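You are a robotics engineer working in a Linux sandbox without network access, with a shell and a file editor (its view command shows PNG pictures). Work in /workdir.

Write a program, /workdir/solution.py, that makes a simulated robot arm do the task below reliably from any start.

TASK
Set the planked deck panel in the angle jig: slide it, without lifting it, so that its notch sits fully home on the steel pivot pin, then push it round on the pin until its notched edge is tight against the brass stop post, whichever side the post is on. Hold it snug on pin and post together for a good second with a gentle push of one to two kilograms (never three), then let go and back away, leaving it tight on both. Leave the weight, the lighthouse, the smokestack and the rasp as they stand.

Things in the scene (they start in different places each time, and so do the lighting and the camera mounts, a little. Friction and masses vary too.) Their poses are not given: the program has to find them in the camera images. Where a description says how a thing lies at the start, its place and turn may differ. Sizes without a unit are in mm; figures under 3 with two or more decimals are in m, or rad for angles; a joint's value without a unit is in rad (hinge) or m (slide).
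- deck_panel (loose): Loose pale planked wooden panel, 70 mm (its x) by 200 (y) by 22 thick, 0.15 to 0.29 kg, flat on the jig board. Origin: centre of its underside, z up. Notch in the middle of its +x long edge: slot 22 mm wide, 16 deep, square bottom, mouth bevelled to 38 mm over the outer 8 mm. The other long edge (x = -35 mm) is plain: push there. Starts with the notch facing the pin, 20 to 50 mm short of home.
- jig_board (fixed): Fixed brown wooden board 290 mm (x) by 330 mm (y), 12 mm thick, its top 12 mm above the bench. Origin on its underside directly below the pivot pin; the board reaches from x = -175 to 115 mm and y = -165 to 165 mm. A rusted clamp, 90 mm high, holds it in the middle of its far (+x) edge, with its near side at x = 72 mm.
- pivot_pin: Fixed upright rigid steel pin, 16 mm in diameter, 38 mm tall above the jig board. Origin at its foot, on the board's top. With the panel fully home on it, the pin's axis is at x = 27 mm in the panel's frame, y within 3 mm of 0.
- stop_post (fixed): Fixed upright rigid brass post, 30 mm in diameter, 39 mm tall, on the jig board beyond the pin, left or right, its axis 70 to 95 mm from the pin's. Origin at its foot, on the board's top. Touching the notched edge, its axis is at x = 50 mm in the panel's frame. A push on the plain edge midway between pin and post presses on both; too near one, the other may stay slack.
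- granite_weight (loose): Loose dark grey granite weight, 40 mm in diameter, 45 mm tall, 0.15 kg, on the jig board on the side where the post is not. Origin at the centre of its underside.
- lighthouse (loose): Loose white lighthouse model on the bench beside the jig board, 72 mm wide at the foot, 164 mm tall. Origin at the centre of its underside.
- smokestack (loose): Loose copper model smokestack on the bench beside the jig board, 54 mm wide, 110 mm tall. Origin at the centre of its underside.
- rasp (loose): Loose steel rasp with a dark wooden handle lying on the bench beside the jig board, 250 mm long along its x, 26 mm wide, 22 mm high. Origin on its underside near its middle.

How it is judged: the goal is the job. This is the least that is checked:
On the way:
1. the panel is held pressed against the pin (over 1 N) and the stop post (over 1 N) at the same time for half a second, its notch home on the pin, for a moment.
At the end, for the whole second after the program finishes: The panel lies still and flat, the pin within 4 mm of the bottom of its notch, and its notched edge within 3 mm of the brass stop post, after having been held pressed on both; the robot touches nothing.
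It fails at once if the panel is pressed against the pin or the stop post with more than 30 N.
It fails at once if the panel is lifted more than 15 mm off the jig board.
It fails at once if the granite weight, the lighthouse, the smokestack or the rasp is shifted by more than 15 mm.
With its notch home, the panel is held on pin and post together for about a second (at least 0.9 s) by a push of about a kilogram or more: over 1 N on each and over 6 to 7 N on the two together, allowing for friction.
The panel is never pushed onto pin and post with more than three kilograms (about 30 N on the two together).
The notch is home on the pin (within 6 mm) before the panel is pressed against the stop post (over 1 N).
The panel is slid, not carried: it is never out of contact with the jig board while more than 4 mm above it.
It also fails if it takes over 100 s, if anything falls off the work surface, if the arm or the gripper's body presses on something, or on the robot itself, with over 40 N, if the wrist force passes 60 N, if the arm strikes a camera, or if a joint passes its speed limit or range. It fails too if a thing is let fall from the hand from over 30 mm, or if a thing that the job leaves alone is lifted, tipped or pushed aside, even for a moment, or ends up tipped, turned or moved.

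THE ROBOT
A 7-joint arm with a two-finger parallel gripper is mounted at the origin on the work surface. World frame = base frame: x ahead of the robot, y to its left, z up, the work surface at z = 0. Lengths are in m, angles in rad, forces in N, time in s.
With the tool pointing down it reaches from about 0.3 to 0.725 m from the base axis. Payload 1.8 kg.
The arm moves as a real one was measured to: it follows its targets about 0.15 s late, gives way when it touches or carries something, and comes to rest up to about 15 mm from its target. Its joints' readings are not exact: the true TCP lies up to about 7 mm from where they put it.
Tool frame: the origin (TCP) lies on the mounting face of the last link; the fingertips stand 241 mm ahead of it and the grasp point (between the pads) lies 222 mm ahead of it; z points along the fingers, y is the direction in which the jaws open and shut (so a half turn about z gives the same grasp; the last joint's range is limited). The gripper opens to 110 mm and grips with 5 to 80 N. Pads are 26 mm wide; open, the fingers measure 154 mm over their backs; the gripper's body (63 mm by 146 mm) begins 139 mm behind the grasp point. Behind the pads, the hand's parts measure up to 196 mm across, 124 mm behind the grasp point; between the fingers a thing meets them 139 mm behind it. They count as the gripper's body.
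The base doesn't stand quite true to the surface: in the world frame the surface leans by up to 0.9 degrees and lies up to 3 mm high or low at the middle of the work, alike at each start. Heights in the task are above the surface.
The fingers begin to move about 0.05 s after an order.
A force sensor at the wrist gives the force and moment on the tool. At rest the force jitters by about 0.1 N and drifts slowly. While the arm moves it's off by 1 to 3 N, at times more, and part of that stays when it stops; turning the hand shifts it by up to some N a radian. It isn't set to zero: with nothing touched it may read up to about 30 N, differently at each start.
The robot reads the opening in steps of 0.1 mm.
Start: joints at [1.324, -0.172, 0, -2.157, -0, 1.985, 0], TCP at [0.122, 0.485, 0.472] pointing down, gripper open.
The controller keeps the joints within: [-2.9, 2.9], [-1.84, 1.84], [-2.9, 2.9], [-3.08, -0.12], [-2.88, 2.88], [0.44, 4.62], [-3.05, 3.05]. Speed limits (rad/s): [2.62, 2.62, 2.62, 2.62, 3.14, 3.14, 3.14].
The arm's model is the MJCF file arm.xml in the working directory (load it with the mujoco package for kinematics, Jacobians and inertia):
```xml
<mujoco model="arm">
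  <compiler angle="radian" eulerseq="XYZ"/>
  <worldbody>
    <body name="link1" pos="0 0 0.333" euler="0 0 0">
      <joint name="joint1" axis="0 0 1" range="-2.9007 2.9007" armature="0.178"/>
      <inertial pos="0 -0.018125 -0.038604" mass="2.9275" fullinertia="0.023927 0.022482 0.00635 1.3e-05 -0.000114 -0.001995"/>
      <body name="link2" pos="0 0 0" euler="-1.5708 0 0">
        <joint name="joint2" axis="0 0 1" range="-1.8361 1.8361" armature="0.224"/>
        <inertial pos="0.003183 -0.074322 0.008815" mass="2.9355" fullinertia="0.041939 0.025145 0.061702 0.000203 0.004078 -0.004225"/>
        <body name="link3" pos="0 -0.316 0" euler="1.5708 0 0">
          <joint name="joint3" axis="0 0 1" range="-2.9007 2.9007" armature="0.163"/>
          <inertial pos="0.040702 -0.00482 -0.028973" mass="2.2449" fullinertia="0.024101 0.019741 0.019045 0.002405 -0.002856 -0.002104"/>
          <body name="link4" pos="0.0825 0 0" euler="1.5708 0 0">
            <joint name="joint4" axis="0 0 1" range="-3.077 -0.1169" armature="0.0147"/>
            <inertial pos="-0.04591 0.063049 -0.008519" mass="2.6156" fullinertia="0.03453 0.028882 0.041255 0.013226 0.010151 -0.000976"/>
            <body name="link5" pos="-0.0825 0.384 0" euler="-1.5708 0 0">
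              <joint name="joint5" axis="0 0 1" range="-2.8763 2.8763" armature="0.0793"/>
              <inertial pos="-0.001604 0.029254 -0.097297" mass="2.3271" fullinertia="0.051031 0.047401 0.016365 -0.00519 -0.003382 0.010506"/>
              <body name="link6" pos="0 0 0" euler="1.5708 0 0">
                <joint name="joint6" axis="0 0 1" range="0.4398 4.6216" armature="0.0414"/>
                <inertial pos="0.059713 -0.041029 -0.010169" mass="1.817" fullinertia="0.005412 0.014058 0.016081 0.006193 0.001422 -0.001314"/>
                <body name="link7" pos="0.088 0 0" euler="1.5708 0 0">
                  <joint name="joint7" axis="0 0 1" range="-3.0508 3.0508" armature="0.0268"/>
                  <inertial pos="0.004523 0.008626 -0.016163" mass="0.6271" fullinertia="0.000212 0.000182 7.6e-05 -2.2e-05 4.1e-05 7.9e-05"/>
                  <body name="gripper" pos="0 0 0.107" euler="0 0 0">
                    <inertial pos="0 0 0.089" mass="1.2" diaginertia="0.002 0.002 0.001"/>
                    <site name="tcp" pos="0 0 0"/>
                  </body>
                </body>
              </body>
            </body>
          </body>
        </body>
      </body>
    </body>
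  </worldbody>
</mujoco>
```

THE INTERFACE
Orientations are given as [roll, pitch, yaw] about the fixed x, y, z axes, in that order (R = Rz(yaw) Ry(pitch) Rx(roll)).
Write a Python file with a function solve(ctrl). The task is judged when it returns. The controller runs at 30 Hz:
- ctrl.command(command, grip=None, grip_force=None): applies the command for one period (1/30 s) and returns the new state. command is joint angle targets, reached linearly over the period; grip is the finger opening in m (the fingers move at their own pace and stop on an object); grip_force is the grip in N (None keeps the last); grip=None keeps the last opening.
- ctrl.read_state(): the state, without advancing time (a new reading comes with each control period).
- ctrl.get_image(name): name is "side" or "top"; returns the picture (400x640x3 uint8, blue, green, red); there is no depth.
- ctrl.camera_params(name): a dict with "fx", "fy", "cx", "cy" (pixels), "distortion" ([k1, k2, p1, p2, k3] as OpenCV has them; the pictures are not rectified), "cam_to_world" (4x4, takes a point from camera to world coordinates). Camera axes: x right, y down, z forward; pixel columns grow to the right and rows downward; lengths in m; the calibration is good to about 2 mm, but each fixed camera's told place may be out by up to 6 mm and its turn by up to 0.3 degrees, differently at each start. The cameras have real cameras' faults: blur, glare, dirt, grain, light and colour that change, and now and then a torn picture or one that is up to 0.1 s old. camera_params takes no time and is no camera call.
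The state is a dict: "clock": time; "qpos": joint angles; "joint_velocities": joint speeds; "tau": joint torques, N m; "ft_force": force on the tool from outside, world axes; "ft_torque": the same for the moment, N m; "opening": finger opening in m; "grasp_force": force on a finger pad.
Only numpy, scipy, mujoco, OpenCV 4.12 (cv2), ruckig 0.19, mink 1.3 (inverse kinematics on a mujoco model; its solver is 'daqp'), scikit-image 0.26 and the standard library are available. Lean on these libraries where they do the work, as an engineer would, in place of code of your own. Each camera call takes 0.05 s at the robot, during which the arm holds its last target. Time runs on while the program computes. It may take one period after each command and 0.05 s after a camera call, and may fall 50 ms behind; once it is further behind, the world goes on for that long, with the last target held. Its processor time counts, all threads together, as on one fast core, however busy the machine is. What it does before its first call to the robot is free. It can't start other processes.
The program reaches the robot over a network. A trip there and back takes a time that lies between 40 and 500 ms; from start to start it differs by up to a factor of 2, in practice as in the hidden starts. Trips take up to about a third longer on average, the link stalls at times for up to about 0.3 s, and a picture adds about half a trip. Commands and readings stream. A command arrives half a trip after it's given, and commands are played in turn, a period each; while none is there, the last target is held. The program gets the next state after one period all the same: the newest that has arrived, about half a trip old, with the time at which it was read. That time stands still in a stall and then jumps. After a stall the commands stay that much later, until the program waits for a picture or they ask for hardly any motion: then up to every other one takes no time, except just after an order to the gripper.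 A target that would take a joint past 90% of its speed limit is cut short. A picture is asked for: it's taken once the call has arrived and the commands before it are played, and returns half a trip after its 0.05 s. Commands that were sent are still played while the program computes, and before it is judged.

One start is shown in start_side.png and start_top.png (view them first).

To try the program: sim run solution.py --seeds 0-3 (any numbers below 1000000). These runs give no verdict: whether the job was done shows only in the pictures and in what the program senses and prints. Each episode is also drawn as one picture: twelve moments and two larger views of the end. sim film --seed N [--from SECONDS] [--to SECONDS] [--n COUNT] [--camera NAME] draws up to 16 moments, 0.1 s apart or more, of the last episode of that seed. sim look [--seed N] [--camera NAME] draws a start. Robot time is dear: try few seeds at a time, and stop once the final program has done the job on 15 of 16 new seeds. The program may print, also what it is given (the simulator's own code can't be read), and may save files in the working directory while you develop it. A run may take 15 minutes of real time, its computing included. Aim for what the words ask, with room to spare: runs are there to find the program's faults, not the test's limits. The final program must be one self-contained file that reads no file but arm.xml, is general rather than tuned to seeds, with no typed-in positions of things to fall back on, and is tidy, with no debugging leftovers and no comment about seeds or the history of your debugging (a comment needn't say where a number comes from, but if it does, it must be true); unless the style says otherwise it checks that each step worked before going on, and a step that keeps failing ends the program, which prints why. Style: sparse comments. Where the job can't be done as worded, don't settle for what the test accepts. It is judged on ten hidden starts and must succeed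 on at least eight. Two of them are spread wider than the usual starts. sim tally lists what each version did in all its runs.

View /workdir/start_side.png

View /workdir/start_top.png

```bash
cd /workdir; ls -la; sim --help; sim run --help; sim look --help; sim film --help; nproc
```

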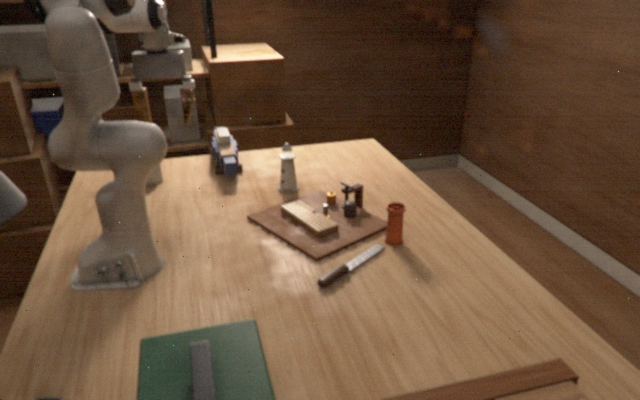

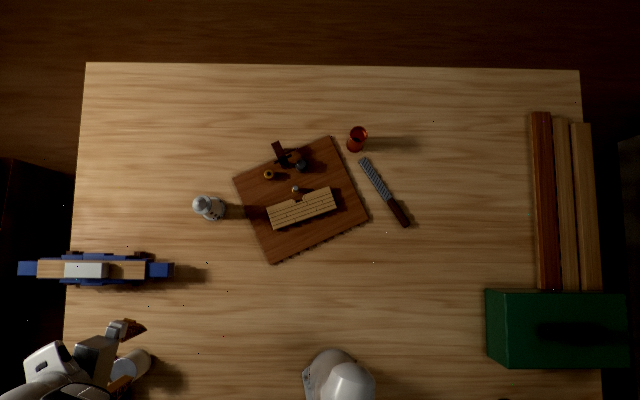

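```text
total 700
drwxr-xr-x  3 agent agent   4096 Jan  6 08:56 .
drwxr-xr-x 23 root  root    4096 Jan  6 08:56 ..
-rw-r--r--  1 agent agent   2515 Jan  1  1970 arm.xml
drwxr-xr-x  2 agent agent   4096 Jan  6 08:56 pics
-rw-r--r--  1 agent agent 387789 Jan  1  1970 start_side.png
-rw-r--r--  1 agent agent 311168 Jan  1  1970 start_top.png
usage: sim [-h] {run,look,film,tally} ...

positional arguments:
  {run,look,film,tally}

options:
  -h, --help            show this help message and exit
usage: sim run [-h] [--seeds SEEDS] [--film] program

positional arguments:
  program

options:
  -h, --help     show this help message and exit
  --seeds SEEDS
  --film
usage: sim look [-h] [--seed SEED] [--camera CAMERA]

options:
  -h, --help       show this help message and exit
  --seed SEED
  --camera CAMERA
usage: sim film [-h] [--seed SEED] [--from START] [--to STOP] [--n N]
                [--camera CAMERA]

options:
  -h, --help       show this help message and exit
  --seed SEED
  --from START
  --to STOP
  --n N
  --camera CAMERA
4
```

```bash
cd /workdir; sim look --seed 1; sim look --seed 2 --camera top; ls pics; sim tally; python -c "import matplotlib" ; pip list 2>/dev/null
```

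```text
picture: /workdir/pics/look_1.png
picture: /workdir/pics/look_2.png
look_1.png
look_2.png
no runs yet
Traceback (most recent call last):
  File "<string>", line 1, in <module>
    import matplotlib
ModuleNotFoundError: No module named 'matplotlib'
```

View /workdir/pics/look_1.png

View /workdir/pics/look_2.png

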